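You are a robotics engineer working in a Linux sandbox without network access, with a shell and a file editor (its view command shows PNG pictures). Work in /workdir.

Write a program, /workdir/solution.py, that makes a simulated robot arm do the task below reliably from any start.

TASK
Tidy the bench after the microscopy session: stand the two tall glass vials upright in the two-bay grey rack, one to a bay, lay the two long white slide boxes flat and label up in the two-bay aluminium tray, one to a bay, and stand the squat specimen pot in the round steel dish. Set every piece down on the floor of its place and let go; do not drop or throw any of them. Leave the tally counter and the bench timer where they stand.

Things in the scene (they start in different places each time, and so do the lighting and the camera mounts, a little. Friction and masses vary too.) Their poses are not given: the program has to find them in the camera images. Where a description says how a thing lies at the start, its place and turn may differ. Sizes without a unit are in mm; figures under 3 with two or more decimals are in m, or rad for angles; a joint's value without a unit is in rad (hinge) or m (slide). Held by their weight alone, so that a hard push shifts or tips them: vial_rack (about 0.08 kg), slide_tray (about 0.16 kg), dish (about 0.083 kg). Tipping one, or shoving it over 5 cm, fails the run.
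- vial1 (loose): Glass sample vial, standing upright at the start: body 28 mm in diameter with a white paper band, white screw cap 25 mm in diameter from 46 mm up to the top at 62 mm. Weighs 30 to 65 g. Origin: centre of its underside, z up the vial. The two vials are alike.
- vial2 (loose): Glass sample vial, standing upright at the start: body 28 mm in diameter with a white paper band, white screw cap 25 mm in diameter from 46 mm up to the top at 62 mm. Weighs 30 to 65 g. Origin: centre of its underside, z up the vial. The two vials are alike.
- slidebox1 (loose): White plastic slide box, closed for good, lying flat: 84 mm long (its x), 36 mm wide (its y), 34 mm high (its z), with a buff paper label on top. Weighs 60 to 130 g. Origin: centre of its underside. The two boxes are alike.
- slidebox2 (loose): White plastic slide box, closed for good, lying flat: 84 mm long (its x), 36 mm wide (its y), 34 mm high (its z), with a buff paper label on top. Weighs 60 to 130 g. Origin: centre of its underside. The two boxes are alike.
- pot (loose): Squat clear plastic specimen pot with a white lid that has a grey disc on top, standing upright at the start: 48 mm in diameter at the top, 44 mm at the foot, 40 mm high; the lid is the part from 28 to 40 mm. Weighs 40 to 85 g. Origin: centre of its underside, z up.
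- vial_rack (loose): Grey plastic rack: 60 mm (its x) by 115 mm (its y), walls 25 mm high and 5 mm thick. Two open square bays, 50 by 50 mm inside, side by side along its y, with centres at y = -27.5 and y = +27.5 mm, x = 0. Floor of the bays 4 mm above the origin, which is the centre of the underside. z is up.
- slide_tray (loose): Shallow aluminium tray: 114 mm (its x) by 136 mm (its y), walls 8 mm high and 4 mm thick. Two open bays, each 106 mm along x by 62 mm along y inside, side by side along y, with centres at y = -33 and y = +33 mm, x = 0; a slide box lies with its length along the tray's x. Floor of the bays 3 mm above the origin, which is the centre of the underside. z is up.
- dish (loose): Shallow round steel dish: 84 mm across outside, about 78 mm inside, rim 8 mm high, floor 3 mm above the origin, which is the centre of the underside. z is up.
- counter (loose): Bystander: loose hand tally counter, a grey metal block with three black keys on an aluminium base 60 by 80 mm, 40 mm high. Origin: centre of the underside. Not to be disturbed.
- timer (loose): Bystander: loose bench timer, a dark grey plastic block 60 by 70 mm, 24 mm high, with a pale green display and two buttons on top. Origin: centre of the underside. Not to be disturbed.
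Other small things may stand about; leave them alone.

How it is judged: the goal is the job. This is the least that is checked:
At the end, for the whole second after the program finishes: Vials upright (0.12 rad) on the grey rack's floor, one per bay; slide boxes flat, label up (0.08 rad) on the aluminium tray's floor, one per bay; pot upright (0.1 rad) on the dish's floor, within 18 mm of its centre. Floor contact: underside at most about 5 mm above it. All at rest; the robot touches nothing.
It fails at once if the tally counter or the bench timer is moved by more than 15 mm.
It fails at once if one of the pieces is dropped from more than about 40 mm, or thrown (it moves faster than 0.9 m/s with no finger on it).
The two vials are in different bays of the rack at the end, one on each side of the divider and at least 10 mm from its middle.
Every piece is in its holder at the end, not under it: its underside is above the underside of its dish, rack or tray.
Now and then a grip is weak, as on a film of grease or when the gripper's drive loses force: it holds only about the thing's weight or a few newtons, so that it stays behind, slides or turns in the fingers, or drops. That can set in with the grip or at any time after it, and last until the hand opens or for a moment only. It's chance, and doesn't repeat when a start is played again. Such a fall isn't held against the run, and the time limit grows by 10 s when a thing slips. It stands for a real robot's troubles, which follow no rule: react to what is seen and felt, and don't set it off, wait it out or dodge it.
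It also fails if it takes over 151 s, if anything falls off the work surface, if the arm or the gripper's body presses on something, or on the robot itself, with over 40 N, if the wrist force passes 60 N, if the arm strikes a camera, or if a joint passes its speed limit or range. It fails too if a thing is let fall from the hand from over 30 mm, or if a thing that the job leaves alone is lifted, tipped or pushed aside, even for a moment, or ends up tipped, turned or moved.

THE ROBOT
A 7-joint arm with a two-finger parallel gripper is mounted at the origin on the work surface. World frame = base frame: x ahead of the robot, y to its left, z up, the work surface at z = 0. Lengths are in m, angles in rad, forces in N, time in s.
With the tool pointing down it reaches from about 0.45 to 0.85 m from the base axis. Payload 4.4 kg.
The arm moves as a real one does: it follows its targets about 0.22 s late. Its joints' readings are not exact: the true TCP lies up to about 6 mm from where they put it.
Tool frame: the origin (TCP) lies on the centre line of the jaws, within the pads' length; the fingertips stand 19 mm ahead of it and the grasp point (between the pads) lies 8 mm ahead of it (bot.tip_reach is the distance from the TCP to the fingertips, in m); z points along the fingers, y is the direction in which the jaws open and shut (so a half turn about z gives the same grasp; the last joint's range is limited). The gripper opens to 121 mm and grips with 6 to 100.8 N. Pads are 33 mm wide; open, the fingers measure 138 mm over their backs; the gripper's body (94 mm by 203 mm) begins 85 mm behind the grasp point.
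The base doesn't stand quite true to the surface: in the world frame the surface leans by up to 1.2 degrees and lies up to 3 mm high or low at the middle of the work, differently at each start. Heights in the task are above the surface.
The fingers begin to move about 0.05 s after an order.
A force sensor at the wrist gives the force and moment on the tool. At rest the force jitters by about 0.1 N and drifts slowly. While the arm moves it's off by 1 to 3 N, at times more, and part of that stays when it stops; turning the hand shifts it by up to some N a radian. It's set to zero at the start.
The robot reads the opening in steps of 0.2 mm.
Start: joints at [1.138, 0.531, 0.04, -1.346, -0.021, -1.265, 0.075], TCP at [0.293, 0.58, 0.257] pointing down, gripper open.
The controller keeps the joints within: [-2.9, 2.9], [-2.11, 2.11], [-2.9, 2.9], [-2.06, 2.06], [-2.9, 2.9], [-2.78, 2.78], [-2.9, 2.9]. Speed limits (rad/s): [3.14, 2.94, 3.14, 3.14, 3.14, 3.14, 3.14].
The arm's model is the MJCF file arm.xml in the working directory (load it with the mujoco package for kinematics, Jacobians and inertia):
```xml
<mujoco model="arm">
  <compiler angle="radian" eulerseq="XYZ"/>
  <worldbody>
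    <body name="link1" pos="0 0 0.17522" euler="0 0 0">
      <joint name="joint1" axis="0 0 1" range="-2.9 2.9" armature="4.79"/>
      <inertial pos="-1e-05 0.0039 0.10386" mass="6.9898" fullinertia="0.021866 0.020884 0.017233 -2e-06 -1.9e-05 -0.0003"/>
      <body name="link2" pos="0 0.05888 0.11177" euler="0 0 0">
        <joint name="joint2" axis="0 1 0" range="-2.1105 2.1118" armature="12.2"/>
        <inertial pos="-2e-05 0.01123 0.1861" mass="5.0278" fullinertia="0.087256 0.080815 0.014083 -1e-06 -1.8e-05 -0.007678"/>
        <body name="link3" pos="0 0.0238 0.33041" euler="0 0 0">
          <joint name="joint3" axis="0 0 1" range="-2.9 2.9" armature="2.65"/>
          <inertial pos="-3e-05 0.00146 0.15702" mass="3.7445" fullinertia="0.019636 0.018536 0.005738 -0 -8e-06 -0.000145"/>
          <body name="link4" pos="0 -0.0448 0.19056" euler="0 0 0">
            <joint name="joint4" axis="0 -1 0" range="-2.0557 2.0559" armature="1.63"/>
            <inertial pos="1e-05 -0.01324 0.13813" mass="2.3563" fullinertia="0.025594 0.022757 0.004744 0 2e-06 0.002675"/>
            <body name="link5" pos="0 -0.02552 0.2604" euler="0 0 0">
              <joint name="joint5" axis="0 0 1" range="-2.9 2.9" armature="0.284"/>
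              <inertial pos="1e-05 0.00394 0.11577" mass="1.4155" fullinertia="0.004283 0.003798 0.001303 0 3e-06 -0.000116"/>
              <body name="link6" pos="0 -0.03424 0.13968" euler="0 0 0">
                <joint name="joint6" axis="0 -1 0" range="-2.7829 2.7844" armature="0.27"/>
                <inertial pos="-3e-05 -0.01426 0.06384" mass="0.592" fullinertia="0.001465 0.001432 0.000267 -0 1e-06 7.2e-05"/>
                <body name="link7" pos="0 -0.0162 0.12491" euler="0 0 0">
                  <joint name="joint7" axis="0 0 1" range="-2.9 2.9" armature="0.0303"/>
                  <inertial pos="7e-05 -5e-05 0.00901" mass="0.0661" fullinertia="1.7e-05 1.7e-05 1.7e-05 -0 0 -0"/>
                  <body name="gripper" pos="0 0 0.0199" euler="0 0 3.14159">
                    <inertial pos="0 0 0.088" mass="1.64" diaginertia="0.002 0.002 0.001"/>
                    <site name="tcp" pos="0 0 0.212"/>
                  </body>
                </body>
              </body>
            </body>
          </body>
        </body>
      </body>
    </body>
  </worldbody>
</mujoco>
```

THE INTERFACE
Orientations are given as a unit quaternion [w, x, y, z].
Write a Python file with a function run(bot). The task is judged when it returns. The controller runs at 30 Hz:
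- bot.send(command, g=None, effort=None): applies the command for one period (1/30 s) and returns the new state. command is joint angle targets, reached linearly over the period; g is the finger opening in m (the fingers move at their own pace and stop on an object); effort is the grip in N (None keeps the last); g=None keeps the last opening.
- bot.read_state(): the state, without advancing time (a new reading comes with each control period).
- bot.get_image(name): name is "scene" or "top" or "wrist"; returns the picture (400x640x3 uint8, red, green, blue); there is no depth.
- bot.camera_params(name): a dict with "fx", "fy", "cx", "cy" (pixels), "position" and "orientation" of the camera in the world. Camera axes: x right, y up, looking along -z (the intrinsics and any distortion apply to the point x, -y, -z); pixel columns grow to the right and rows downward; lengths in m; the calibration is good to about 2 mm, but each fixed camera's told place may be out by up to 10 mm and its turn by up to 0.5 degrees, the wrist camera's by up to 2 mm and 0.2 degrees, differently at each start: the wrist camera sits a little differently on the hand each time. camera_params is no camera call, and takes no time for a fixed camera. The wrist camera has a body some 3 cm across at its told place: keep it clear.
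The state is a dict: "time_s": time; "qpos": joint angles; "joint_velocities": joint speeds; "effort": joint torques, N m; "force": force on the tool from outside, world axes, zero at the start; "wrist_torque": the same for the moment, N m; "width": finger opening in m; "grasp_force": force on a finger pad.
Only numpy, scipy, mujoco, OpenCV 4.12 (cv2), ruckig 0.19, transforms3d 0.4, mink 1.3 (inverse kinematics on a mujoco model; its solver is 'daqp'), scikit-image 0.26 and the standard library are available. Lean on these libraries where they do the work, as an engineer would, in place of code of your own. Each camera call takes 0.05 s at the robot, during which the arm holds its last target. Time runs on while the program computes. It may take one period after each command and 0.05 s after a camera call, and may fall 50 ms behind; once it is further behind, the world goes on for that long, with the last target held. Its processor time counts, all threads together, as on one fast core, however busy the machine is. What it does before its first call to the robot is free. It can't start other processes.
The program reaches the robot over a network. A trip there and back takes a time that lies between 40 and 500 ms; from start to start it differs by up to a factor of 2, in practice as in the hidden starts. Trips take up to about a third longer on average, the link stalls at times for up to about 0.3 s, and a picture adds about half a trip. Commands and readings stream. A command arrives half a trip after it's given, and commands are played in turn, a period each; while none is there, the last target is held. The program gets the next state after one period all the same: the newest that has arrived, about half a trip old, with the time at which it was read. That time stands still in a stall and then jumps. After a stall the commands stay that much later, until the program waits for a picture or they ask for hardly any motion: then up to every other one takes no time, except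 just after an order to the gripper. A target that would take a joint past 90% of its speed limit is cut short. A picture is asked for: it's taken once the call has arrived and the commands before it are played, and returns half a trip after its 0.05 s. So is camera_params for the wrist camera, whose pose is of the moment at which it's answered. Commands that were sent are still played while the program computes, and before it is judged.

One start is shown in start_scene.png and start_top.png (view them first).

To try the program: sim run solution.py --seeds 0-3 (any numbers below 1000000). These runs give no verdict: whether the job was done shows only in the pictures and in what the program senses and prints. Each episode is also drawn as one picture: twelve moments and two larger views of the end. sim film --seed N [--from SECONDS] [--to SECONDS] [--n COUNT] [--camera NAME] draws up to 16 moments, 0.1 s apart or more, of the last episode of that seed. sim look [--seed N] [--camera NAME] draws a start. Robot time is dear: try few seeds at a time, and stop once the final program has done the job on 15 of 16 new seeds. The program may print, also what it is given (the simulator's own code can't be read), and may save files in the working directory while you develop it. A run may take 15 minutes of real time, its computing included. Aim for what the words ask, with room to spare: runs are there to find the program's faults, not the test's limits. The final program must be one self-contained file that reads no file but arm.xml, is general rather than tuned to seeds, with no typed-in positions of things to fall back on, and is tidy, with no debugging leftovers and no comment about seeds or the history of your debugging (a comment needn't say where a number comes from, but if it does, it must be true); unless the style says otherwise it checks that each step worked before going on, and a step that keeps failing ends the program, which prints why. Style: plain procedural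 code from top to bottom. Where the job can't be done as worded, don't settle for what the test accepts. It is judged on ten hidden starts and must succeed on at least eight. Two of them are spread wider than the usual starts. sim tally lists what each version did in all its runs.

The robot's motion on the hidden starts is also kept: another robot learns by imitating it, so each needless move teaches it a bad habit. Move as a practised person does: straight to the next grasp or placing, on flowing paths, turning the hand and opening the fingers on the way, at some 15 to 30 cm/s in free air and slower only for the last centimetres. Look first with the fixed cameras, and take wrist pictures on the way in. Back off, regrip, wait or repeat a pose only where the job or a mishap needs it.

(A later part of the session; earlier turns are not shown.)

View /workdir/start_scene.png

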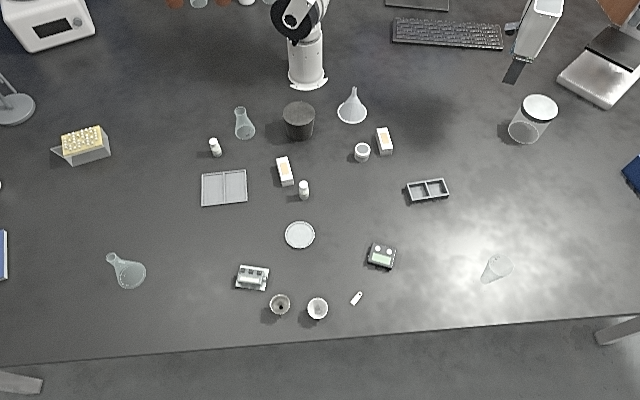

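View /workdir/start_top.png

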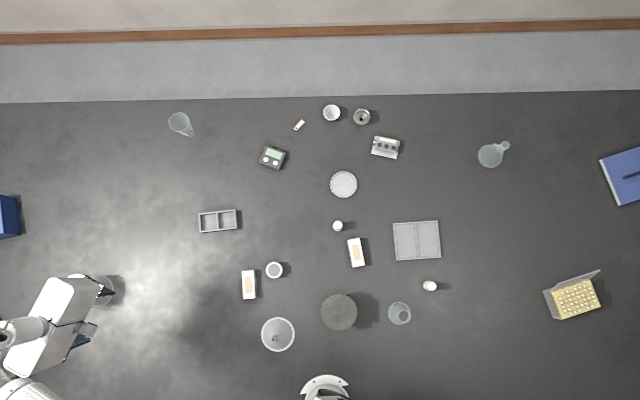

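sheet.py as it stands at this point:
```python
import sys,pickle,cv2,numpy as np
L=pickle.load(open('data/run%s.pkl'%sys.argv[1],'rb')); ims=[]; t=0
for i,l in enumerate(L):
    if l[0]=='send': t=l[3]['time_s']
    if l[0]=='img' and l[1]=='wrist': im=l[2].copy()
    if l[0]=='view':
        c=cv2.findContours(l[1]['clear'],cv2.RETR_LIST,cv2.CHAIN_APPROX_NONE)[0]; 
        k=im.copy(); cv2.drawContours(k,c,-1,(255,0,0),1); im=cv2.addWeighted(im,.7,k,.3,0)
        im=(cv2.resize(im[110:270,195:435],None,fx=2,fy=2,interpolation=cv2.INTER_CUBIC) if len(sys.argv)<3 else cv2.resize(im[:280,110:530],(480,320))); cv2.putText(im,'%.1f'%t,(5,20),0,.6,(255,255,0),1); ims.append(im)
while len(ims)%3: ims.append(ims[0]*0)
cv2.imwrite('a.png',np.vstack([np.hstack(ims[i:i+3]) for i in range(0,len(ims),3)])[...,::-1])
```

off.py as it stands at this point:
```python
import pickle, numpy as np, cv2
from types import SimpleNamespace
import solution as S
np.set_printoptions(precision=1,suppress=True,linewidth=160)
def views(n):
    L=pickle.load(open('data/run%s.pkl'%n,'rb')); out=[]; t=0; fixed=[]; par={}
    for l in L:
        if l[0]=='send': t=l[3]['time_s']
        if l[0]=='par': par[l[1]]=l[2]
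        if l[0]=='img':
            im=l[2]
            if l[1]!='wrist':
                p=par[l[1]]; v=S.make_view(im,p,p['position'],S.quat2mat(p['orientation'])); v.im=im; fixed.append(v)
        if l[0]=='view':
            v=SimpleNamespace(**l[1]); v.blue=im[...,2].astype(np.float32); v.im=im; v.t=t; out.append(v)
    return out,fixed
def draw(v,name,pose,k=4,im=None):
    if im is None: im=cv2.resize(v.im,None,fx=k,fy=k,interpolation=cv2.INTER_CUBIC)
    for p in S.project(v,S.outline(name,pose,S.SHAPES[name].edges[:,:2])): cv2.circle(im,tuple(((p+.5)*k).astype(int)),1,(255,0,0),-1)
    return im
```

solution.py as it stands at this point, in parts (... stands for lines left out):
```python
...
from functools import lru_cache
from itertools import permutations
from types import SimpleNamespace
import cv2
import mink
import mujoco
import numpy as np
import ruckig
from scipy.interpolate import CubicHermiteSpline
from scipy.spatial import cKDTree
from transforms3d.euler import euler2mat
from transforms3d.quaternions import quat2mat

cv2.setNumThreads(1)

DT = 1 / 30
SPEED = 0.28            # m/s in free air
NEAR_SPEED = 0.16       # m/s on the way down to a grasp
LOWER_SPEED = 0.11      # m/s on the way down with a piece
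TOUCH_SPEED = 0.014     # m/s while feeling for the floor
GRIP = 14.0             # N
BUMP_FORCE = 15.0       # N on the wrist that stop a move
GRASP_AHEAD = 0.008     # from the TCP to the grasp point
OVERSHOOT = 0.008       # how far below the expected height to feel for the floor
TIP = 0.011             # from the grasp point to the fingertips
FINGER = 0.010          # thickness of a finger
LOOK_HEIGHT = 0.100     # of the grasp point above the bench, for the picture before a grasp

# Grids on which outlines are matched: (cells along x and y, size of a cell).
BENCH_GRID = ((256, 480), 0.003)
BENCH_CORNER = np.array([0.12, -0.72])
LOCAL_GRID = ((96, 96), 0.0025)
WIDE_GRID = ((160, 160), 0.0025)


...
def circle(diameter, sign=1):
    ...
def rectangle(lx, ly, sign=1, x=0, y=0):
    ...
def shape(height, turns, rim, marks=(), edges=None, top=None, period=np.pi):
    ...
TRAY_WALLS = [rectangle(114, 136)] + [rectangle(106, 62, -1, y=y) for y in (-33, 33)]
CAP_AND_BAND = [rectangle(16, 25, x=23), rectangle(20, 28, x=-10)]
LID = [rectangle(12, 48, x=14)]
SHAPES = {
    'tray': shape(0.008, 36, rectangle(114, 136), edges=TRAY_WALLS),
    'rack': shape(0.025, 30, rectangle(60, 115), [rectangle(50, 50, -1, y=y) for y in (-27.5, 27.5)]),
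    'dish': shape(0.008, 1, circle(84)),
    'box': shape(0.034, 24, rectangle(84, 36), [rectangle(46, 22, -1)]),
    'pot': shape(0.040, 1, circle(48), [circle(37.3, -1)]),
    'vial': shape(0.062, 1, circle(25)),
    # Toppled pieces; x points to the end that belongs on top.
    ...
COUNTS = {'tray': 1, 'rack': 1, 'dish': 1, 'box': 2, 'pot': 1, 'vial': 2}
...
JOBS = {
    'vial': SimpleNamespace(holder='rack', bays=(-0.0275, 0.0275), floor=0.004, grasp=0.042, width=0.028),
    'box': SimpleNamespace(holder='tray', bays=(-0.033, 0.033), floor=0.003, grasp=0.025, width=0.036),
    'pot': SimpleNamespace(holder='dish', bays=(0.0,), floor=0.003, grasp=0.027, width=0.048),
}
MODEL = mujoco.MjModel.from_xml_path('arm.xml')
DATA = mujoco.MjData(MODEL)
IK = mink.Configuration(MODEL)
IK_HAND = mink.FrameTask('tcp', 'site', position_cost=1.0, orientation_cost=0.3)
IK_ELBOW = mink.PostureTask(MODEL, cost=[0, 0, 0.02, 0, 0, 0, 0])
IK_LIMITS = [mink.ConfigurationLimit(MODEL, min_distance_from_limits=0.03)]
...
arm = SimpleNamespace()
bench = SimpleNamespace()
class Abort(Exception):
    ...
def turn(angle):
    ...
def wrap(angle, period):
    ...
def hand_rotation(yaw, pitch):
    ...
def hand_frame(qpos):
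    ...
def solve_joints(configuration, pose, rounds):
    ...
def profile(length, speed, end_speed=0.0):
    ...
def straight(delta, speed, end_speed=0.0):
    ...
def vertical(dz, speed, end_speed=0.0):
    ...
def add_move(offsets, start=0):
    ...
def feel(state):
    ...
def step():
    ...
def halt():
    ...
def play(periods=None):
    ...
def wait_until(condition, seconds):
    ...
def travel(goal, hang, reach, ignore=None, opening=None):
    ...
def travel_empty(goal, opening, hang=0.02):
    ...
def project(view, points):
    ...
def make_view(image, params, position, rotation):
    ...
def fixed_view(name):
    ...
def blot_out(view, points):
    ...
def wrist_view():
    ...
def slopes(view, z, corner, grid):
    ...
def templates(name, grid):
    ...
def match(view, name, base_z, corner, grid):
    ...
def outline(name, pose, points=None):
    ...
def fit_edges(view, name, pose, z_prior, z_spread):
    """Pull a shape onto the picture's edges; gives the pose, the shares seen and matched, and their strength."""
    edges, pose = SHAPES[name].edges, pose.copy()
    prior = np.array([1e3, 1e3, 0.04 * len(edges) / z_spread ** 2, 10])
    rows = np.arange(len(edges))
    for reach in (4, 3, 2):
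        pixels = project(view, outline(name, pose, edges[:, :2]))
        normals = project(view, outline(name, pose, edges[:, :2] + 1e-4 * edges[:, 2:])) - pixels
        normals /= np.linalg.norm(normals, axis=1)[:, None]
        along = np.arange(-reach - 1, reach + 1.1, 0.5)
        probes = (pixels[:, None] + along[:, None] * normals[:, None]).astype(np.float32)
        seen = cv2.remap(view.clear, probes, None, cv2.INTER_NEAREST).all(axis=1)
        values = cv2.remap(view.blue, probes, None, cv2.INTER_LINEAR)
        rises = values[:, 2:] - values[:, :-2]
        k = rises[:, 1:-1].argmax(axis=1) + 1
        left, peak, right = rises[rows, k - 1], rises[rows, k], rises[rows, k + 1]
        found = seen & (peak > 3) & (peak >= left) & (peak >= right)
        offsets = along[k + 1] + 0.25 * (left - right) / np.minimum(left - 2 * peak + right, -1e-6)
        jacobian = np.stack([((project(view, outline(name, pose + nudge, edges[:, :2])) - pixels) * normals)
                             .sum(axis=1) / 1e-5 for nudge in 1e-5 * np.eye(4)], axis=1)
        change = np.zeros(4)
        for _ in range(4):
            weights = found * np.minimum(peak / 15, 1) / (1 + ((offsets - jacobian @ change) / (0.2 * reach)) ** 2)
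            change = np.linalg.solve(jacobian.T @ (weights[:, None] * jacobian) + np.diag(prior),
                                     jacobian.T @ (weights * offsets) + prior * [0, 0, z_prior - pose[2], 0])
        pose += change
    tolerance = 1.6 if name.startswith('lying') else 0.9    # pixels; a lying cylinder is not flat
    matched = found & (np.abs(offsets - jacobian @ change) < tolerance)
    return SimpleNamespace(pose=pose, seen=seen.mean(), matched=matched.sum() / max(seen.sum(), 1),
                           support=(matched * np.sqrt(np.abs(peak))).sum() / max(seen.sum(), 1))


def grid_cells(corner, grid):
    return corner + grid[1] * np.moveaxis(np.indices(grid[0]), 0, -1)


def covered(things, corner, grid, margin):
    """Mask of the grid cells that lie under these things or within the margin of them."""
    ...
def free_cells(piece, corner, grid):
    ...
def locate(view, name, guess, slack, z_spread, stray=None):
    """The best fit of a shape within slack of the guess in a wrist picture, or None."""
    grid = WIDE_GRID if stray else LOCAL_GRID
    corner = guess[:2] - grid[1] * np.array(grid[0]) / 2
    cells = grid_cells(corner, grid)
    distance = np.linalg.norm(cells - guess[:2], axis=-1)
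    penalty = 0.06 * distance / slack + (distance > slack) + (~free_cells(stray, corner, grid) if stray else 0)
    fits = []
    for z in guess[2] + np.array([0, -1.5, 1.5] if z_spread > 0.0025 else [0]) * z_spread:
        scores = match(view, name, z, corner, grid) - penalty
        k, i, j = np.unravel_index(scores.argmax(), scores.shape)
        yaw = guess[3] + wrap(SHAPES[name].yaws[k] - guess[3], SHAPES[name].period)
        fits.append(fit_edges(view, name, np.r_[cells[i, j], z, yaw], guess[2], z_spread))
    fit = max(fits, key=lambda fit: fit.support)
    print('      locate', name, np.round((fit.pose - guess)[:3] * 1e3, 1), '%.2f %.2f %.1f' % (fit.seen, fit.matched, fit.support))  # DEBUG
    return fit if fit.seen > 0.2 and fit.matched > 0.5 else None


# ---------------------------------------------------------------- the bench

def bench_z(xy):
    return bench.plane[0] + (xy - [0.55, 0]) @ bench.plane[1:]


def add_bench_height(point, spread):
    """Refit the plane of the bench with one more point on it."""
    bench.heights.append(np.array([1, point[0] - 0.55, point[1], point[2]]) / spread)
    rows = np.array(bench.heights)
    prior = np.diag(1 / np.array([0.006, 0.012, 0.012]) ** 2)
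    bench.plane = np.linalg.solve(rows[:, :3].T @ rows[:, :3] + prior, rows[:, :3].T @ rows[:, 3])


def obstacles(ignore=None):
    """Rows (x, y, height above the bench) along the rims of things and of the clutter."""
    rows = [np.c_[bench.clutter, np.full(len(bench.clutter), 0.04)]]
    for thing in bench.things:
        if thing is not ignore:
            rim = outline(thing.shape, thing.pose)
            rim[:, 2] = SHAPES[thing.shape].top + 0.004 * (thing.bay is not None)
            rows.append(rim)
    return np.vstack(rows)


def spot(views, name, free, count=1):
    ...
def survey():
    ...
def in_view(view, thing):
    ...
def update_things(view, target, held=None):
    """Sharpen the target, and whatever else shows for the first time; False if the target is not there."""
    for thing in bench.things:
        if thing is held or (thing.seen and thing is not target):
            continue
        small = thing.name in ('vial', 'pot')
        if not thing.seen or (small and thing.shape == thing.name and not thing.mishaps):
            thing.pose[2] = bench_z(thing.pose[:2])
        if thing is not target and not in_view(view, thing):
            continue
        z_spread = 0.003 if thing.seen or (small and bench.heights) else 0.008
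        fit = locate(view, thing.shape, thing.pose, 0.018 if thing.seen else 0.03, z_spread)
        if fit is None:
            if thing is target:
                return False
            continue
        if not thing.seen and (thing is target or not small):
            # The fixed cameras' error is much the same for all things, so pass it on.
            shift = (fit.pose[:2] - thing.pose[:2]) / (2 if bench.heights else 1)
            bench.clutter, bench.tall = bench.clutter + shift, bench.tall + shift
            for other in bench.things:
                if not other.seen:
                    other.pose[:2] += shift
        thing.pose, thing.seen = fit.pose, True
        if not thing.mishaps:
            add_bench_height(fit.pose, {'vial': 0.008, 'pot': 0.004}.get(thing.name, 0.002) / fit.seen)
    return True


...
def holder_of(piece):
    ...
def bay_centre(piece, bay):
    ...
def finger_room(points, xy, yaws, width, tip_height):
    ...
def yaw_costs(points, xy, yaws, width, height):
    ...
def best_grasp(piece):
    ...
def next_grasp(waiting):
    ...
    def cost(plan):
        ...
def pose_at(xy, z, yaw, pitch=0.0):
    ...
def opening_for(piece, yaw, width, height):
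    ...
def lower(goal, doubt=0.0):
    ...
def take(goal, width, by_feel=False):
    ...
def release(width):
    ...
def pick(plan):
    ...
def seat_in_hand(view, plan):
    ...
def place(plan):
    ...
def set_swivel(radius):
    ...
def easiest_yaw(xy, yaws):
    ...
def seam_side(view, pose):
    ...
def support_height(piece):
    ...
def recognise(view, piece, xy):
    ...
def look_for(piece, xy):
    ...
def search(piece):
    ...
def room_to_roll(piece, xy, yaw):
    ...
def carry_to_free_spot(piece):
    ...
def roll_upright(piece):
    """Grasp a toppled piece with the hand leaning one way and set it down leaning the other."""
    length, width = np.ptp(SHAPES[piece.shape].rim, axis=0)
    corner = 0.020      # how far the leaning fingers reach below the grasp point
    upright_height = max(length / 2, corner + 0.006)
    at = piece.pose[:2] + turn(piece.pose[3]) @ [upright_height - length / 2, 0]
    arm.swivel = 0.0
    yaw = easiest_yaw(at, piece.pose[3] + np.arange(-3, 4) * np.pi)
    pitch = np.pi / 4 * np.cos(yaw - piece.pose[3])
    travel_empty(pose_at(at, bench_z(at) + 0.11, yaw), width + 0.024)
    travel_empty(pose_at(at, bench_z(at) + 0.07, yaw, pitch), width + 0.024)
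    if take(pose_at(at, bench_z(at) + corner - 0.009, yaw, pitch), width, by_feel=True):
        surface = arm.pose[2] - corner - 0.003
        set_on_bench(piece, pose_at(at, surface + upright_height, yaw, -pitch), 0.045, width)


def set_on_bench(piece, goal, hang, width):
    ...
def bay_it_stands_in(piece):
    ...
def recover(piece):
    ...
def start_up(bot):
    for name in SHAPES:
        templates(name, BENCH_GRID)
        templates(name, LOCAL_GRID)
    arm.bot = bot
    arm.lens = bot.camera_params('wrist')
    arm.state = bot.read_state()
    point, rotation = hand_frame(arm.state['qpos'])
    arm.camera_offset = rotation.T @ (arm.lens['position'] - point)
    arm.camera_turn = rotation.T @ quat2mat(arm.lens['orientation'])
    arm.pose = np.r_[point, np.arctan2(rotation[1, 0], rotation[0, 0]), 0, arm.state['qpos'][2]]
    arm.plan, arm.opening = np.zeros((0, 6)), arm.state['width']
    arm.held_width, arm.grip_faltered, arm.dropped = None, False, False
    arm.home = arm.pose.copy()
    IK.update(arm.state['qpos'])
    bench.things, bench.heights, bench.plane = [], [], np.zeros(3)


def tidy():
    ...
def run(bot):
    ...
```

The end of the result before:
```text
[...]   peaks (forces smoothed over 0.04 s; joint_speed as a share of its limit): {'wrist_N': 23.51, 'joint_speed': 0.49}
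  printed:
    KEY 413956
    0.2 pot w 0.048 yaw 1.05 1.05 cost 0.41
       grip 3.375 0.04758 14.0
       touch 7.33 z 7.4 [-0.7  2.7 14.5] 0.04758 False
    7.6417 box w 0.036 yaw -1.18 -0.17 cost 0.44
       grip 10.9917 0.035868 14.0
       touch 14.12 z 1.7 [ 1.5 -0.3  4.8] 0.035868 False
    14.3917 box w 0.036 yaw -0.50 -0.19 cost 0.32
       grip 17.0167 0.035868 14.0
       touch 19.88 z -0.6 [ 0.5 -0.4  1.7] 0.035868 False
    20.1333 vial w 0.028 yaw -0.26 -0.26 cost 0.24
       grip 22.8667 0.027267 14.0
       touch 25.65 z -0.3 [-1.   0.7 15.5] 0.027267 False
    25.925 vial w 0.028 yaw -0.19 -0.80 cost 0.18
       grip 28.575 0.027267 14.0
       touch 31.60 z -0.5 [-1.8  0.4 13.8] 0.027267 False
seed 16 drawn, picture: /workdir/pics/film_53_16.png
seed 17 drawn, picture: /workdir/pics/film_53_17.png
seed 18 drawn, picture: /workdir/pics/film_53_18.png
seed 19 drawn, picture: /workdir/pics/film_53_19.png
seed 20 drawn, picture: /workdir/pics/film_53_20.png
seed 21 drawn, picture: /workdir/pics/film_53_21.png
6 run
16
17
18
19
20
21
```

```bash
cd /workdir; sed -n '/^seed 16:/,/^seed 18:/p' out.txt; python sheet.py 17
```

View /workdir/a.png

```text
seed 16: ran (37.13 s, 0.51 s of it while the program computed)
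  peaks (forces smoothed over 0.04 s; joint_speed as a share of its limit): {'wrist_N': 28.34, 'joint_speed': 0.57}
  printed:
    KEY 369777
    0.3833 vial w 0.028 yaw 1.05 1.05 cost 0.31
          locate rack [ 2.9 16.6  8.1] 1.00 0.94 5.2
          locate vial [ 0.7 -3.8 -0.4] 1.00 0.97 6.5
       grip 3.5583 0.027084 14.0
          locate rack [ 0.8 -2.9 -0.7] 0.71 0.94 4.9
       touch 5.95 z 1.0 [-1.   0.3  5. ] 0.027084 False
    6.2167 pot w 0.048 yaw 1.05 1.05 cost 0.50
          locate box [ 4.3 -4.5  1.3] 0.91 0.98 5.3
          locate pot [ 1.7 -2.9  1.6] 1.00 1.00 6.1
       grip 10.3333 0.04758 14.0
          locate pot [3.4 6.2 0.8] 0.33 0.41 2.2
          locate dish [ 1.  -1.6  0.3] 0.32 0.86 6.4
       touch 13.70 z 4.6 [-1.6  3.6 20.3] 0.04758 False
    13.9917 vial w 0.028 yaw 1.05 0.99 cost 0.25
          locate vial [4.3 0.8 1.1] 1.00 1.00 6.4
       grip 16.375 0.027450000000000002 14.0
          locate rack [0.3 0.4 0.1] 0.26 1.00 5.6
       touch 22.00 z -6.2 [-1.5 -1.2  7.3] 0.027450000000000002 False
    22.2333 box w 0.036 yaw 1.96 0.09 cost 0.53
          locate box [-0.7 -2.4 -1. ] 0.82 1.00 6.0
       grip 25.2833 0.035868 14.0
          locate box [-0.6 -0.  -1.3] 0.41 0.95 3.7
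          locate tray [-2.2  1.5  2.9] 0.51 0.99 5.2
       touch 28.44 z 0.4 [-2.6  0.4  6.5] 0.035868 False
    28.7083 box w 0.036 yaw -1.37 0.14 cost 0.90
          locate box [-1.   3.6  0.5] 0.87 1.00 5.6
       grip 31.6583 0.035868 14.0
          locate box [ 0.6  0.  -0.5] 0.43 0.89 3.5
          locate tray [ 0.3 -0.5  0.3] 0.49 0.98 4.8
       touch 34.65 z -0.2 [-3.4  2.6 15.6] 0.035868 False
seed 17: ran (39.65 s, 0.82 s of it while the program computed)
  peaks (forces smoothed over 0.04 s; joint_speed as a share of its limit): {'wrist_N': 27.69, 'joint_speed': 0.38}
  printed:
    KEY 387119
    0.4333 pot w 0.048 yaw 1.05 1.05 cost 0.47
          locate pot [11.6 -4.7  5.9] 0.74 0.87 5.0
          locate vial [ 0.5 -1.1  1.8] 1.00 0.92 5.9
       grip 4.2667 0.04758 14.2
          locate pot [-1.  -1.7 -0.4] 0.30 1.00 4.6
          locate dish [ 2.9 -2.8  3.5] 0.44 1.00 6.4
       touch 7.97 z 0.9 [-2.   1.7  9.9] 0.04758 False
    8.2333 box w 0.036 yaw 1.18 0.17 cost 0.45
          locate box [ 2.6 -1.2 -0.3] 0.82 1.00 5.4
       grip 11.3083 0.035868 13.9
          locate box [-2.4 -0.5 -0.5] 0.39 0.81 3.0
          locate tray [-0.8 -2.4 -1.2] 0.52 0.61 3.2
       touch 14.68 z 10.2 [-1.1 -1.  15. ] 0.035868 False
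    Trouble with a box: the floor was not felt where it should be.
          locate box [-3.  -0.5  4.3] 1.00 0.95 4.6
          locate lying box [-2.6 -0.5 14.1] 1.00 0.97 5.3
          locate tray [ 0.8  1.1 -1.1] 0.92 0.51 2.5
       found box [0.537 0.414 0.011 0.219] 16.4333
    16.4333 vial w 0.028 yaw 0.30 0.21 cost 0.29
          locate vial [-3.1 -2.9  0.6] 0.82 0.97 5.9
       grip 18.8917 0.027450000000000002 15.7
          locate rack [ 2.2 -2.7 -2.8] 0.56 0.97 5.0
          locate box [ 0.   1.4 -2.6] 0.89 0.99 5.3
       touch 23.61 z -4.6 [-0.1  2.5 15.6] 0.027267 False
    23.875 vial w 0.028 yaw 0.26 0.97 cost 0.27
          locate vial [-0.1 -1.  -1.2] 1.00 0.92 5.3
       grip 26.5833 0.027084 15.7
          locate rack [-1.4  0.2  0.2] 0.75 0.96 5.0
       touch 29.24 z 1.5 [0.3 0.6 3.1] 0.026901 False
    29.5083 box w 0.036 yaw 0.38 0.21 cost 0.43
          locate box [-0.4 -0.5  0.9] 0.89 1.00 6.0
       grip 32.725 0.035868 14.0
          locate box [-0.1 -0.3  0.9] 0.41 0.87 3.5
          locate tray [-2.6  2.  -1.3] 0.47 0.76 4.0
       touch 36.64 z 10.4 [-1.3 -2.8 13.6] 0.035868 False
    Trouble with a box: the floor was not felt where it should be.
          locate box [-0.8 -0.5  7.3] 1.00 0.94 4.6
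          locate lying box [-0.5 -1.   7. ] 1.00 0.99 5.5
          locate tray [ 1.   0.7 -1.3] 0.91 0.52 2.8
          locate box [-0.8 -1.4  0.4] 0.81 0.93 4.4
       found box [0.523 0.482 0.013 0.21 ] 38.1917
seed 18: ran (41.57 s, 0.41 s of it while the program computed)
```

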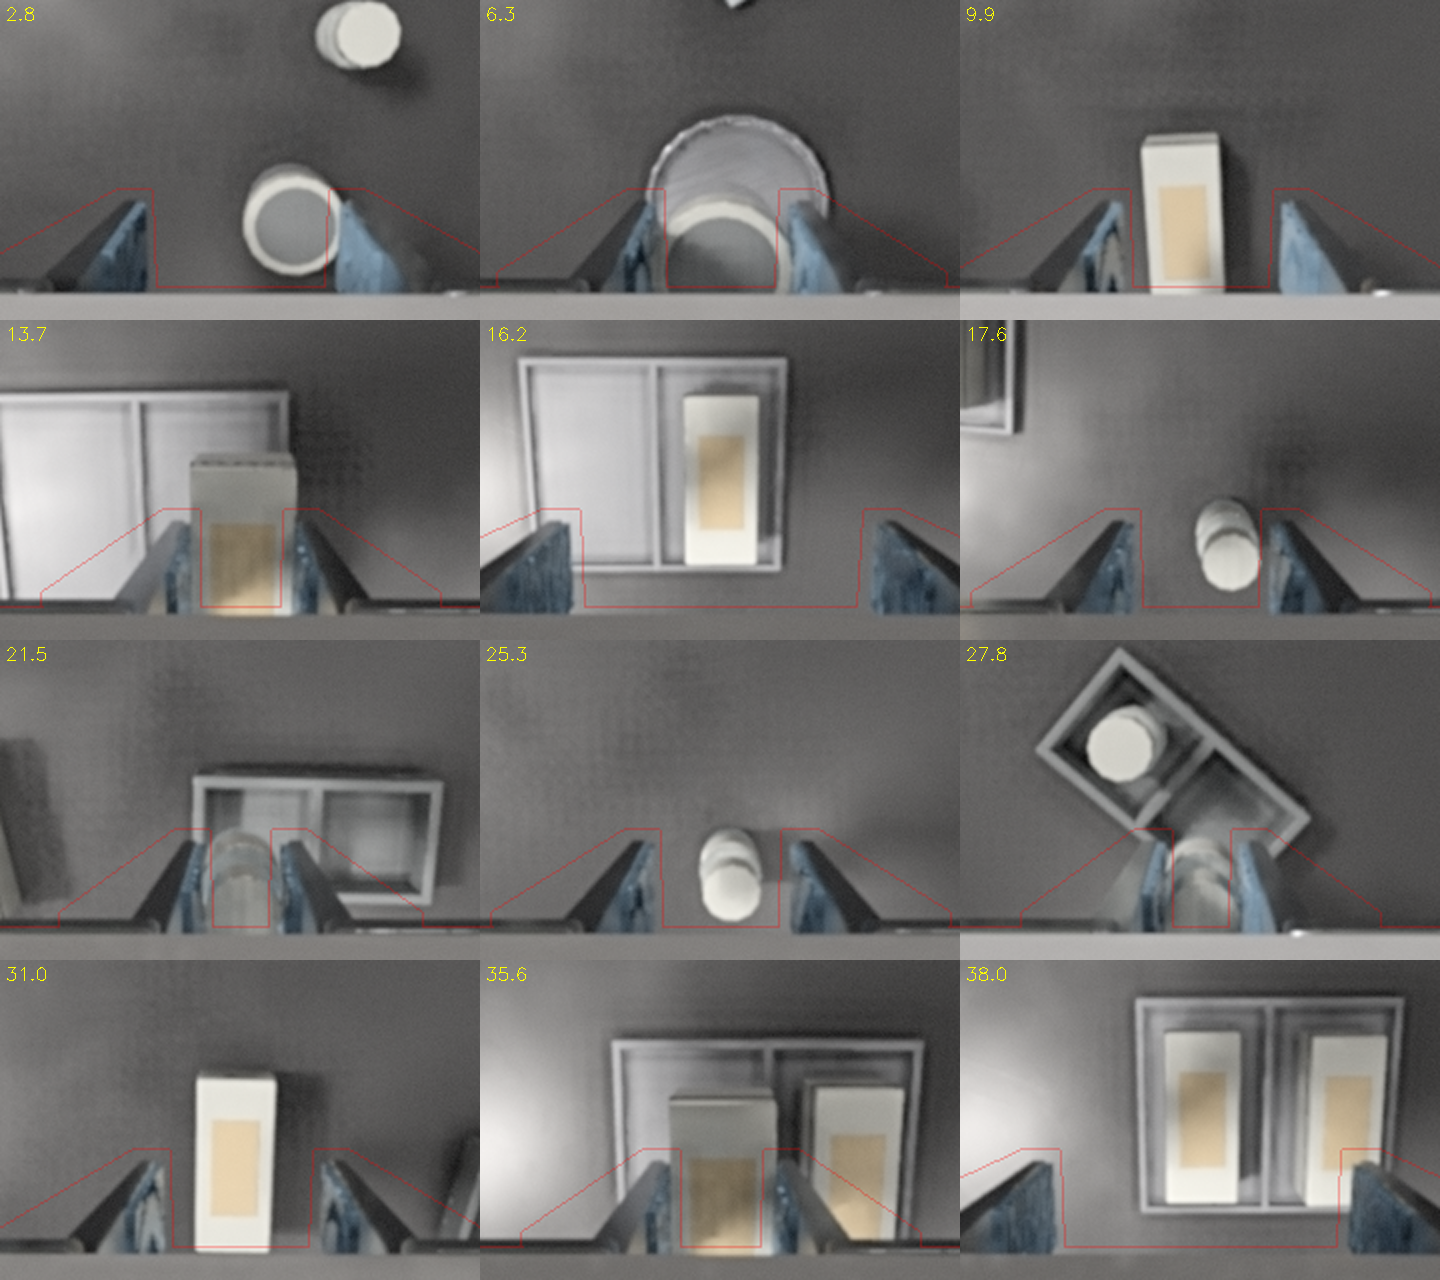

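```bash
cd /workdir; cat > t6.py <<'E'
from off import *
import io, contextlib, sys, collections
R=collections.defaultdict(list)
def best(v,name,g):
    fits=[]
    for dz in np.arange(-.012,.0181,.005):
        with contextlib.redirect_stdout(io.StringIO()):
            f=S.locate(v,name,np.r_[g[:2],dz,g[3]],.03,.0024)
        if f: fits.append(S.fit_edges(v,name,f.pose,f.pose[2],.02))
    return max(fits,key=lambda f:f.support) if fits else None
for n in [0,1,2,3,5,6,16,17,18,19,20,21]:
    V,F=views(n); it=iter(F); S.fixed_view=lambda name: next(it); S.bench.things=[]; S.survey(); rows=[]
    for v in V:
        if v.hand[2]<0.065: continue
        for t in S.bench.things:
            rim=S.project(v,S.outline(t.shape,t.pose)).astype(np.float32)
            if cv2.remap(v.clear,rim[None],None,cv2.INTER_NEAREST).mean()<.25: continue
            f=best(v,t.name,t.pose)
            if f and (f.matched>.8 or t.name=='tray') and np.linalg.norm(f.pose[:2]-t.pose[:2])<.028: rows.append((t.name,f,np.linalg.norm(v.hand[:2]-f.pose[:2]),v.t))
    use=[r for r in rows if r[0] in('box','rack','tray') and r[1].seen>.45 and r[1].matched>.8]
    A=np.array([[1,*r[1].pose[:2]] for r in use]); z=np.array([r[1].pose[2] for r in use]); A[:,1]-=.55
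    p=np.linalg.solve(A.T@A+np.diag([0,.002,.002]),A.T@z); print(n,p*1e3)
    for nm,f,d,t in rows:
        e=(f.pose[2]-p@[1,f.pose[0]-.55,f.pose[1]])*1e3; R[nm,'full' if f.seen>.72 else 'part','near' if d<.06 else 'far'].append(e)
        if nm=='tray' and (abs(e)>3 or f.matched<.8): print('   tray',t,round(e,1),round(f.seen,2),round(f.matched,2))
for k in sorted(R): print(k,len(R[k]),'med %.1f  iqr %.1f  max %.1f'%(np.median(R[k]),np.subtract(*np.percentile(R[k],[84,16]))/2,np.abs(R[k]).max()))
E
python t6.py
```

```text
0 [ 8.4 38.7 13.1]
1 [ 5.  -1.5 -4.1]
   tray 10.6083 -3.8 0.26 0.8
2 [ 4.7 31.2 17.1]
3 [ 2.7 26.6 -0.9]
5 [ 3.1 16.7 18.7]
   tray 19.6917 5.6 0.49 0.84
   tray 23.2083 -5.7 0.64 0.88
   tray 27.425 0.5 0.6 0.76
6 [  8.2 -11.7  -3.3]
   tray 33.0 -1.2 0.7 0.7
16 [ 6.9 15.7  3.8]
17 [ 7.  56.8 18.9]
   tray 13.675 -10.5 0.59 0.57
   tray 17.6083 -14.7 1.0 0.65
18 [ 9.3 41.6  6.4]
   tray 37.8083 0.4 0.56 0.77
19 [ 3.5 16.4  6.9]
   tray 18.7917 11.2 0.46 0.69
20 [ 5.9 44.6 -8.4]
   tray 9.075 13.8 0.26 0.7
21 [  7.7 -10.   -8.5]
   tray 15.6917 -1.3 1.0 0.8
   tray 21.6083 0.6 0.69 0.72
   tray 24.125 2.0 0.4 0.72
   tray 27.35 -0.8 0.67 0.76
('box', 'full', 'far') 19 med -1.0  iqr 1.3  max 5.2
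('box', 'full', 'near') 21 med 0.2  iqr 0.8  max 2.6
('box', 'part', 'far') 9 med -1.3  iqr 3.5  max 8.3
('box', 'part', 'near') 1 med 1.8  iqr 0.0  max 1.8
('dish', 'full', 'far') 16 med -1.7  iqr 3.7  max 7.0
('dish', 'part', 'far') 16 med -1.2  iqr 9.2  max 27.3
('dish', 'part', 'near') 7 med 0.4  iqr 4.8  max 11.5
('pot', 'full', 'near') 12 med 0.8  iqr 2.6  max 9.4
('pot', 'part', 'far') 1 med -5.5  iqr 0.0  max 5.5
('rack', 'full', 'far') 11 med 0.1  iqr 1.0  max 1.6
('rack', 'full', 'near') 4 med 1.2  iqr 0.8  max 1.7
('rack', 'part', 'far') 13 med 0.2  iqr 2.2  max 4.7
('rack', 'part', 'near') 6 med 0.9  iqr 0.7  max 1.7
('tray', 'full', 'far') 12 med 0.0  iqr 1.2  max 14.7
('tray', 'full', 'near') 2 med 0.5  iqr 0.0  max 0.5
('tray', 'part', 'far') 20 med 0.7  iqr 2.0  max 13.8
('tray', 'part', 'near') 22 med 0.2  iqr 1.0  max 10.5
('vial', 'full', 'far') 9 med -2.2  iqr 2.3  max 5.5
('vial', 'full', 'near') 20 med -0.6  iqr 2.2  max 6.0
('vial', 'part', 'near') 2 med -4.6  iqr 0.3  max 5.0
```

```bash
cd /workdir; cp solution.py keep.py; python - <<'E'
s=open('solution.py').read()
a="        rises = values[:, 2:] - values[:, :-2]\n"
s=s.replace(a,a+"        if name == 'tray':      # in glare the metal may be darker than the bench\n            rises = np.maximum(rises, -KK * rises)\n")
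s=s.replace("DT = 1 / 30","import os; KK=float(os.environ['KK'])\nDT = 1 / 30")
open('solution.py','w').write(s)
E
for k in 0.3 0.6 1; do (KK=$k python t6.py | grep tray > k$k.txt &) ; done; sleep 100; tail -n 30 k0.3.txt k0.6.txt k1.txt
```

```text
==> k0.3.txt <==
   tray 10.6083 -18.5 0.28 0.8
   tray 19.6917 5.6 0.49 0.84
   tray 23.2083 -5.7 0.64 0.88
   tray 27.425 0.3 0.6 0.76
   tray 33.0 -1.1 0.7 0.7
   tray 13.675 -10.3 0.59 0.7
   tray 17.6083 -14.8 1.0 0.67
   tray 37.8083 0.5 0.55 0.77
   tray 18.7917 11.1 0.46 0.7
   tray 9.075 19.1 0.25 0.91
   tray 21.6083 0.7 0.69 0.74
   tray 24.125 2.3 0.4 0.73
   tray 27.35 -0.5 0.67 0.76
('tray', 'full', 'far') 12 med 0.1  iqr 1.3  max 14.8
('tray', 'full', 'near') 2 med 0.5  iqr 0.0  max 0.6
('tray', 'part', 'far') 20 med 0.7  iqr 2.3  max 19.1
('tray', 'part', 'near') 22 med 0.2  iqr 0.9  max 10.3

==> k0.6.txt <==
   tray 10.6083 3.2 0.28 0.89
   tray 19.6917 5.6 0.49 0.84
   tray 23.2083 -5.7 0.64 0.87
   tray 27.425 0.3 0.6 0.76
   tray 33.0 -1.1 0.7 0.7
   tray 13.675 -10.4 0.59 0.71
   tray 17.6083 -14.7 1.0 0.62
   tray 37.8083 0.4 0.56 0.79
   tray 9.175 -2.9 0.62 0.75
   tray 18.7917 10.3 0.46 0.71
   tray 9.075 20.0 0.25 0.97
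   tray 21.6083 0.6 0.69 0.75
   tray 24.125 0.8 0.4 0.73
   tray 27.35 -0.5 0.67 0.76
('tray', 'full', 'far') 12 med -0.0  iqr 1.1  max 14.7
('tray', 'full', 'near') 2 med 0.5  iqr 0.0  max 0.5
('tray', 'part', 'far') 20 med 0.7  iqr 2.1  max 20.0
('tray', 'part', 'near') 22 med 0.2  iqr 0.9  max 10.4

==> k1.txt <==
   tray 8.3417 -2.6 0.42 0.79
   tray 10.6083 3.1 0.28 0.85
   tray 19.6917 5.4 0.49 0.83
   tray 23.2083 -5.8 0.64 0.87
   tray 27.425 0.2 0.6 0.74
   tray 33.0 -1.0 0.7 0.69
   tray 33.125 -5.3 0.55 0.84
   tray 13.675 -5.2 0.58 0.59
   tray 17.6083 -14.8 1.0 0.57
   tray 24.9083 1.4 0.37 0.79
   tray 37.8083 0.5 0.56 0.79
   tray 9.175 -3.4 0.62 0.73
   tray 18.7917 10.3 0.46 0.69
   tray 9.075 20.1 0.25 0.97
   tray 21.6083 0.4 0.69 0.76
   tray 24.125 2.4 0.4 0.73
   tray 27.35 -0.5 0.67 0.76
('tray', 'full', 'far') 12 med 0.1  iqr 1.4  max 14.8
('tray', 'full', 'near') 2 med 0.5  iqr 0.0  max 0.5
('tray', 'part', 'far') 20 med 1.0  iqr 2.1  max 20.1
('tray', 'part', 'near') 22 med 0.3  iqr 1.1  max 5.3
```

```bash
cd /workdir; cat > t7.py <<'E'
from off import *
V,F=views(17); ims=[]
for i in (3,4,5,10,11):
    v=V[i]; out=[]
    for z in np.arange(-.004,.03,.004):
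        b=max((S.fit_edges(v,'tray',np.array([.531+dx,.447+dy,z,.21]),z,.002) for dx in(-.006,-.003,0,.003,.006) for dy in(-.006,-.003,0,.003,.006)),key=lambda f:f.support)
        out.append('%.0f:%.1f/%.2f'%(b.pose[2]*1e3,b.support,b.matched))
    print(i,*out,b.pose*1e3)
E
KK=0 python t7.py; KK=1 python t7.py
```

```text
3 -4:2.8/0.55 -0:3.0/0.56 4:3.0/0.57 8:3.2/0.61 12:3.7/0.74 16:4.5/0.88 20:4.0/0.76 24:3.4/0.62 28:3.3/0.63 [533.9 443.4  27.9 217.1]
4 -3:2.5/0.52 0:2.8/0.58 4:2.4/0.49 9:2.7/0.60 13:4.5/0.90 16:4.7/0.96 18:4.0/0.82 23:2.2/0.47 28:2.1/0.45 [532.  450.3  27.9 214.4]
5 -3:3.2/0.55 0:3.6/0.66 3:3.2/0.57 9:2.5/0.47 14:3.0/0.55 17:4.3/0.73 19:4.2/0.71 24:2.6/0.48 28:2.6/0.48 [531.2 442.5  27.8 211.5]
10 -4:3.2/0.67 0:3.6/0.75 4:3.6/0.74 8:3.3/0.69 13:4.1/0.82 15:4.3/0.87 20:3.2/0.67 24:3.1/0.61 28:3.2/0.68 [532.8 445.4  28.  217.2]
11 -4:3.1/0.59 -1:3.0/0.58 4:2.3/0.46 10:2.9/0.57 14:4.7/0.94 15:4.9/0.97 18:4.1/0.82 23:2.4/0.49 28:2.3/0.46 [531.6 447.7  28.  216.8]
3 -4:2.9/0.56 0:3.5/0.68 4:3.6/0.65 8:3.5/0.67 12:3.9/0.75 16:4.5/0.88 20:3.9/0.74 24:3.9/0.75 28:3.7/0.71 [533.9 443.2  28.  217.3]
4 -3:3.0/0.66 0:3.6/0.78 5:3.1/0.59 8:3.0/0.59 13:4.3/0.86 15:4.8/0.98 18:3.7/0.74 24:3.6/0.73 27:3.4/0.67 [537.  446.8  26.7 219.4]
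5 -3:3.3/0.57 0:3.3/0.58 6:3.6/0.63 8:4.3/0.74 11:3.7/0.65 17:4.6/0.80 18:4.6/0.79 25:3.1/0.57 28:3.3/0.58 [536.  439.3  27.5 213.7]
10 -4:3.3/0.68 0:3.8/0.76 4:3.3/0.67 8:4.1/0.80 13:3.6/0.71 15:4.2/0.84 21:3.7/0.78 23:3.8/0.79 28:3.6/0.81 [532.1 448.6  28.4 215.7]
11 -4:3.8/0.78 -0:3.8/0.77 5:3.0/0.57 9:3.2/0.60 13:5.0/0.96 15:4.7/0.91 18:3.9/0.76 24:3.7/0.75 28:3.1/0.66 [531.1 450.5  27.9 214.6]
```

```bash
cd /workdir; cp keep.py solution.py; python - <<'E'
s=open('solution.py').read()
def rep(a,b):
    global s
    assert s.count(a)>=1,a
    s=s.replace(a,b)
def between(a,b,new):
    global s
    i=s.index(a); j=s.index(b,i) if b else len(s); s=s[:i]+new+s[j:]
rep("def grid_cells(",'''def scan_nearby(view, name, pose, heights):
    """The best of the poses near this one, since a fit can settle on the wrong one of two close edges."""
    edges = SHAPES[name].edges[::len(SHAPES[name].edges) // 100 + 1]
    along_ray = (view.position - pose[:3]) / (view.position[2] - pose[2])
    steps = np.arange(-4, 5) * 0.0013
    shifts = (np.array([[x, y, 0] for x in steps for y in steps])
              + (heights - pose[2])[:, None, None] * along_ray).reshape(-1, 3)
    values = []
    for side in (0.0007, -0.0007):
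        points = outline(name, pose, edges[:, :2] + side * edges[:, 2:])
        pixels = project(view, points + shifts[:, None]).astype(np.float32)
        values.append(cv2.remap(view.blue, pixels, None, cv2.INTER_LINEAR))
    seen = cv2.remap(view.clear, pixels, None, cv2.INTER_NEAREST)
    scores = (np.sqrt(np.maximum(values[0] - values[1], 0)) * seen).sum(axis=1) / (seen.sum(axis=1) + 5)
    return pose + np.r_[shifts[scores.argmax()], 0]


def grid_cells(''')
between("    fits = []\n","    print('      locate'",'''    scores = match(view, name, guess[2], corner, grid) - penalty
    k, i, j = np.unravel_index(scores.argmax(), scores.shape)
    yaw = guess[3] + wrap(SHAPES[name].yaws[k] - guess[3], SHAPES[name].period)
    fit = fit_edges(view, name, np.r_[cells[i, j], guess[2], yaw], guess[2], z_spread)
    if fit.matched < 0.92:
        start = scan_nearby(view, name, fit.pose, guess[2] + np.linspace(-2.5, 2.5, 11) * z_spread)
        fit = max(fit, fit_edges(view, name, start, guess[2], z_spread), key=lambda fit: fit.support)
''')
between("def bench_z","def obstacles",'''def height_terms(xy):
    """The bench's height in the joints' readings: a leaning plane, plus a rise with the reach."""
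    return np.stack([np.ones(xy.shape[:-1]), xy[..., 0] - 0.55, xy[..., 1], np.linalg.norm(xy, axis=-1) - 0.58], -1)


def bench_z(xy):
    return height_terms(xy) @ bench.surface


def add_bench_height(point, spread):
    """Refit the bench's height with one more point on it."""
    bench.heights.append(np.r_[height_terms(point[:2]), point[2]] / spread)
    rows = np.vstack(bench.heights + [np.c_[np.eye(4), SURFACE_PRIOR] / SURFACE_SPREAD[:, None]])
    bench.surface = np.linalg.lstsq(rows[:, :4], rows[:, 4], rcond=None)[0]


''')
rep("# Grids on which","""SURFACE_PRIOR = np.array([0.005, 0.0, 0.0, 0.02])      # see height_terms
SURFACE_SPREAD = np.array([0.004, 0.012, 0.012, 0.015])

# Grids on which""")
rep("bench.things, bench.heights, bench.plane = [], [], np.zeros(3)","bench.things, bench.heights, bench.surface = [], [], SURFACE_PRIOR")
rep("""        small = thing.name in ('vial', 'pot')
        if not thing.seen or (small and thing.shape == thing.name and not thing.mishaps):
""","""        rough = thing.name in ('vial', 'pot', 'dish')    # round things tell their height less well
        if not thing.seen or (rough and thing.bay is None and not thing.mishaps):
""")
rep("z_spread = 0.003 if thing.seen or (small and bench.heights) else 0.008","z_spread = 0.004 if rough else 0.007")
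rep("(thing is target or not small)","(thing is target or thing.name != 'vial')")
rep("""        if not thing.mishaps:
            add_bench_height(fit.pose, {'vial': 0.008, 'pot': 0.004}.get(thing.name, 0.002) / fit.seen)""","""        if not thing.mishaps and thing.bay is None:
            add_bench_height(fit.pose, (0.003 if rough else 0.001) / fit.seen / fit.matched ** 4)""")
rep("corner + 0.006","corner + 0.008")
open('solution.py','w').write(s)
E
cat > t8.py <<'E'
from off import *
import time
S.bench.surface=S.SURFACE_PRIOR
V,F=views(17)
for i in (3,4,5,10,11):
    for z in (.003,.009):
        t=time.time(); f=S.locate(V[i],'tray',np.array([.535,.44,z,.2]),.03,.007); print(f.pose*1e3,'%.3f'%(time.time()-t))
V,F=views(4)
for i in (7,8): print(S.locate(V[i],'tray',np.array([.432,-.37,0,0]),.03,.007).pose*1e3)
E
python t8.py; sed -i 's/^def best.*/def best(v,name,g):\n    with contextlib.redirect_stdout(io.StringIO()): return S.locate(v,name,np.r_[g[:2],S.height_terms(g[:2])@S.SURFACE_PRIOR,g[3]],.03,.004 if name in ("vial","pot","dish") else .007)\ndef old(v,name,g):/' t6.py; python t6.py
```

```text
      locate tray [-2.8  9.6  7.5] 0.62 0.66 3.2
[532.2 449.6  10.5 213.7] 0.031
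      locate tray [-2.6  8.6  5. ] 0.58 0.79 4.0
[532.4 448.6  14.  215.1] 0.014
      locate tray [-2.4  9.3 11.1] 0.91 0.95 4.7
[532.6 449.3  14.1 217.8] 0.015
      locate tray [ 6.2 16.6  2.8] 0.92 0.28 1.3
0 [ 8.1 30.3 11.6]
1 [ 4.3 -7.6 -3.8]
   tray 10.6083 -1.6 0.26 0.78
2 [ 5.8 33.7 12.8]
   tray 15.55 -3.0 1.0 0.78
3 [ 3.2 22.6 -1.6]
   tray 26.7333 5.6 0.49 0.65
5 [ 3.5 15.6 15.8]
   tray 19.6917 4.0 0.49 0.83
   tray 23.2083 -4.0 0.63 0.86
   tray 27.425 0.1 0.6 0.75
6 [ 7.8 -2.4 -3.7]
   tray 26.7167 -3.8 0.6 0.54
   tray 33.0 -1.6 0.7 0.69
16 [ 6.3 18.5  5.7]
17 [ 7.4 40.7 16. ]
   tray 13.675 -1.0 0.6 0.73
18 [ 8.  32.2  4.4]
   tray 21.8167 1.3 0.54 0.8
   tray 37.8083 1.3 0.56 0.77
19 [ 3.8 14.9  4.5]
   tray 18.7917 8.2 0.47 0.68
20 [  1.5 -18.   -1.6]
   tray 9.075 4.5 0.34 0.64
21 [ 7.4  2.8 -7. ]
   tray 15.6917 -1.0 1.0 0.8
   tray 21.6083 -7.3 0.69 0.55
   tray 24.125 -3.9 0.42 0.68
   tray 27.35 -0.8 0.67 0.76
('box', 'full', 'far') 18 med -0.8  iqr 1.1  max 2.5
('box', 'full', 'near') 21 med 0.3  iqr 0.6  max 1.8
('box', 'part', 'far') 7 med -0.6  iqr 1.0  max 2.7
('box', 'part', 'near') 1 med -0.3  iqr 0.0  max 0.3
('dish', 'full', 'far') 16 med -0.7  iqr 5.0  max 6.6
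('dish', 'part', 'far') 16 med 2.1  iqr 5.8  max 7.1
('dish', 'part', 'near') 5 med 0.9  iqr 3.4  max 6.3
('pot', 'full', 'near') 11 med 0.2  iqr 1.7  max 4.5
('pot', 'part', 'far') 1 med 1.2  iqr 0.0  max 1.2
('rack', 'full', 'far') 10 med 0.1  iqr 0.7  max 1.4
('rack', 'full', 'near') 4 med 0.8  iqr 0.7  max 2.0
('rack', 'part', 'far') 11 med 0.4  iqr 1.4  max 7.7
('rack', 'part', 'near') 4 med 0.5  iqr 0.3  max 1.2
('tray', 'full', 'far') 11 med 0.3  iqr 1.2  max 3.0
('tray', 'full', 'near') 1 med 0.7  iqr 0.0  max 0.7
('tray', 'part', 'far') 20 med -0.9  iqr 2.0  max 8.2
('tray', 'part', 'near') 22 med 0.1  iqr 1.0  max 5.6
('vial', 'full', 'far') 9 med -2.0  iqr 0.7  max 3.8
('vial', 'full', 'near') 20 med -1.1  iqr 2.6  max 7.1
('vial', 'part', 'near') 2 med -1.8  iqr 0.6  max 2.8
Traceback (most recent call last):
  File "/workdir/t8.py", line 7, in <module>
    t=time.time(); f=S.locate(V[i],'tray',np.array([.535,.44,z,.2]),.03,.007); print(f.pose*1e3,'%.3f'%(time.time()-t))
                                                                                     ^^^^^^
AttributeError: 'NoneType' object has no attribute 'pose'
```

```bash
cd /workdir; python - <<'E'
s=open('solution.py').read()
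def rep(a,b):
    global s
    assert s.count(a)>=1,a
    s=s.replace(a,b)
rep("steps = np.arange(-4, 5) * 0.0013","steps = np.arange(-6, 7) * 0.0014")
rep("// 100 + 1]","// 80 + 1]")
rep("(0.0007, -0.0007)","(0.0008, -0.0008)")
rep("z_spread = 0.004 if rough else 0.007","z_spread = 0.003 if rough else 0.007")
rep("(0.003 if rough else 0.001)","(0.004 if rough else 0.001)")
open('solution.py','w').write(s)
E
sed -i 's/print(f.pose\*1e3/print(f and f.pose*1e3/' t8.py; python t8.py; python t6.py | grep tray
```

```text
      locate tray [-2.8  9.6  7.5] 0.62 0.66 3.2
[532.2 449.6  10.5 213.7] 0.032
      locate tray [-2.6  8.6  5.1] 0.58 0.79 4.0
[532.4 448.6  14.1 215.2] 0.021
      locate tray [-2.4  9.3 11. ] 0.91 0.95 4.7
[532.6 449.3  14.  217.9] 0.021
      locate tray [ 6.8 13.9  2.5] 0.92 0.25 1.4
None 0.019
      locate tray [-1.7  6.9 13.4] 1.00 0.72 4.2
[533.3 446.9  16.4 211. ] 0.021
      locate tray [-13.7  25.3  -4.3] 1.00 0.47 2.8
None 0.021
      locate tray [-3.2  7.4 10. ] 0.53 0.81 4.1
[531.8 447.4  13.  216.2] 0.024
      locate tray [-3.3  7.6  5. ] 0.53 0.86 4.3
[531.7 447.6  14.  215. ] 0.022
      locate tray [-3.4  9.  11.2] 0.91 0.94 4.8
[531.6 449.   14.2 215.6] 0.023
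      locate tray [-3.4  9.   5.6] 0.91 0.94 4.8
[531.6 449.   14.6 215.7] 0.007
      locate tray [ 4.7 -4.4  8.3] 0.56 0.76 4.0
[ 436.7 -374.4    8.3   14.8]
      locate tray [ 4.8 -4.6  8.5] 0.47 0.86 4.4
[ 436.8 -374.6    8.5   14.5]
   tray 10.6083 -1.6 0.26 0.78
   tray 15.55 -3.0 1.0 0.78
   tray 26.7333 6.5 0.47 0.54
   tray 19.6917 4.0 0.49 0.83
   tray 23.2083 -4.0 0.63 0.86
   tray 27.425 0.1 0.6 0.75
   tray 26.7167 -3.8 0.6 0.55
   tray 33.0 -1.6 0.7 0.69
   tray 13.675 -1.0 0.6 0.72
   tray 21.8167 1.3 0.54 0.8
   tray 37.8083 1.3 0.56 0.77
   tray 18.7917 8.3 0.47 0.68
   tray 9.075 4.5 0.34 0.64
   tray 15.6917 -1.0 1.0 0.8
   tray 21.6083 -7.3 0.69 0.55
   tray 24.125 -4.0 0.42 0.68
   tray 27.35 -0.8 0.67 0.76
('tray', 'full', 'far') 11 med 0.3  iqr 1.2  max 3.0
('tray', 'full', 'near') 1 med 0.7  iqr 0.0  max 0.7
('tray', 'part', 'far') 20 med -0.9  iqr 2.0  max 8.3
('tray', 'part', 'near') 22 med 0.1  iqr 1.0  max 6.5
```

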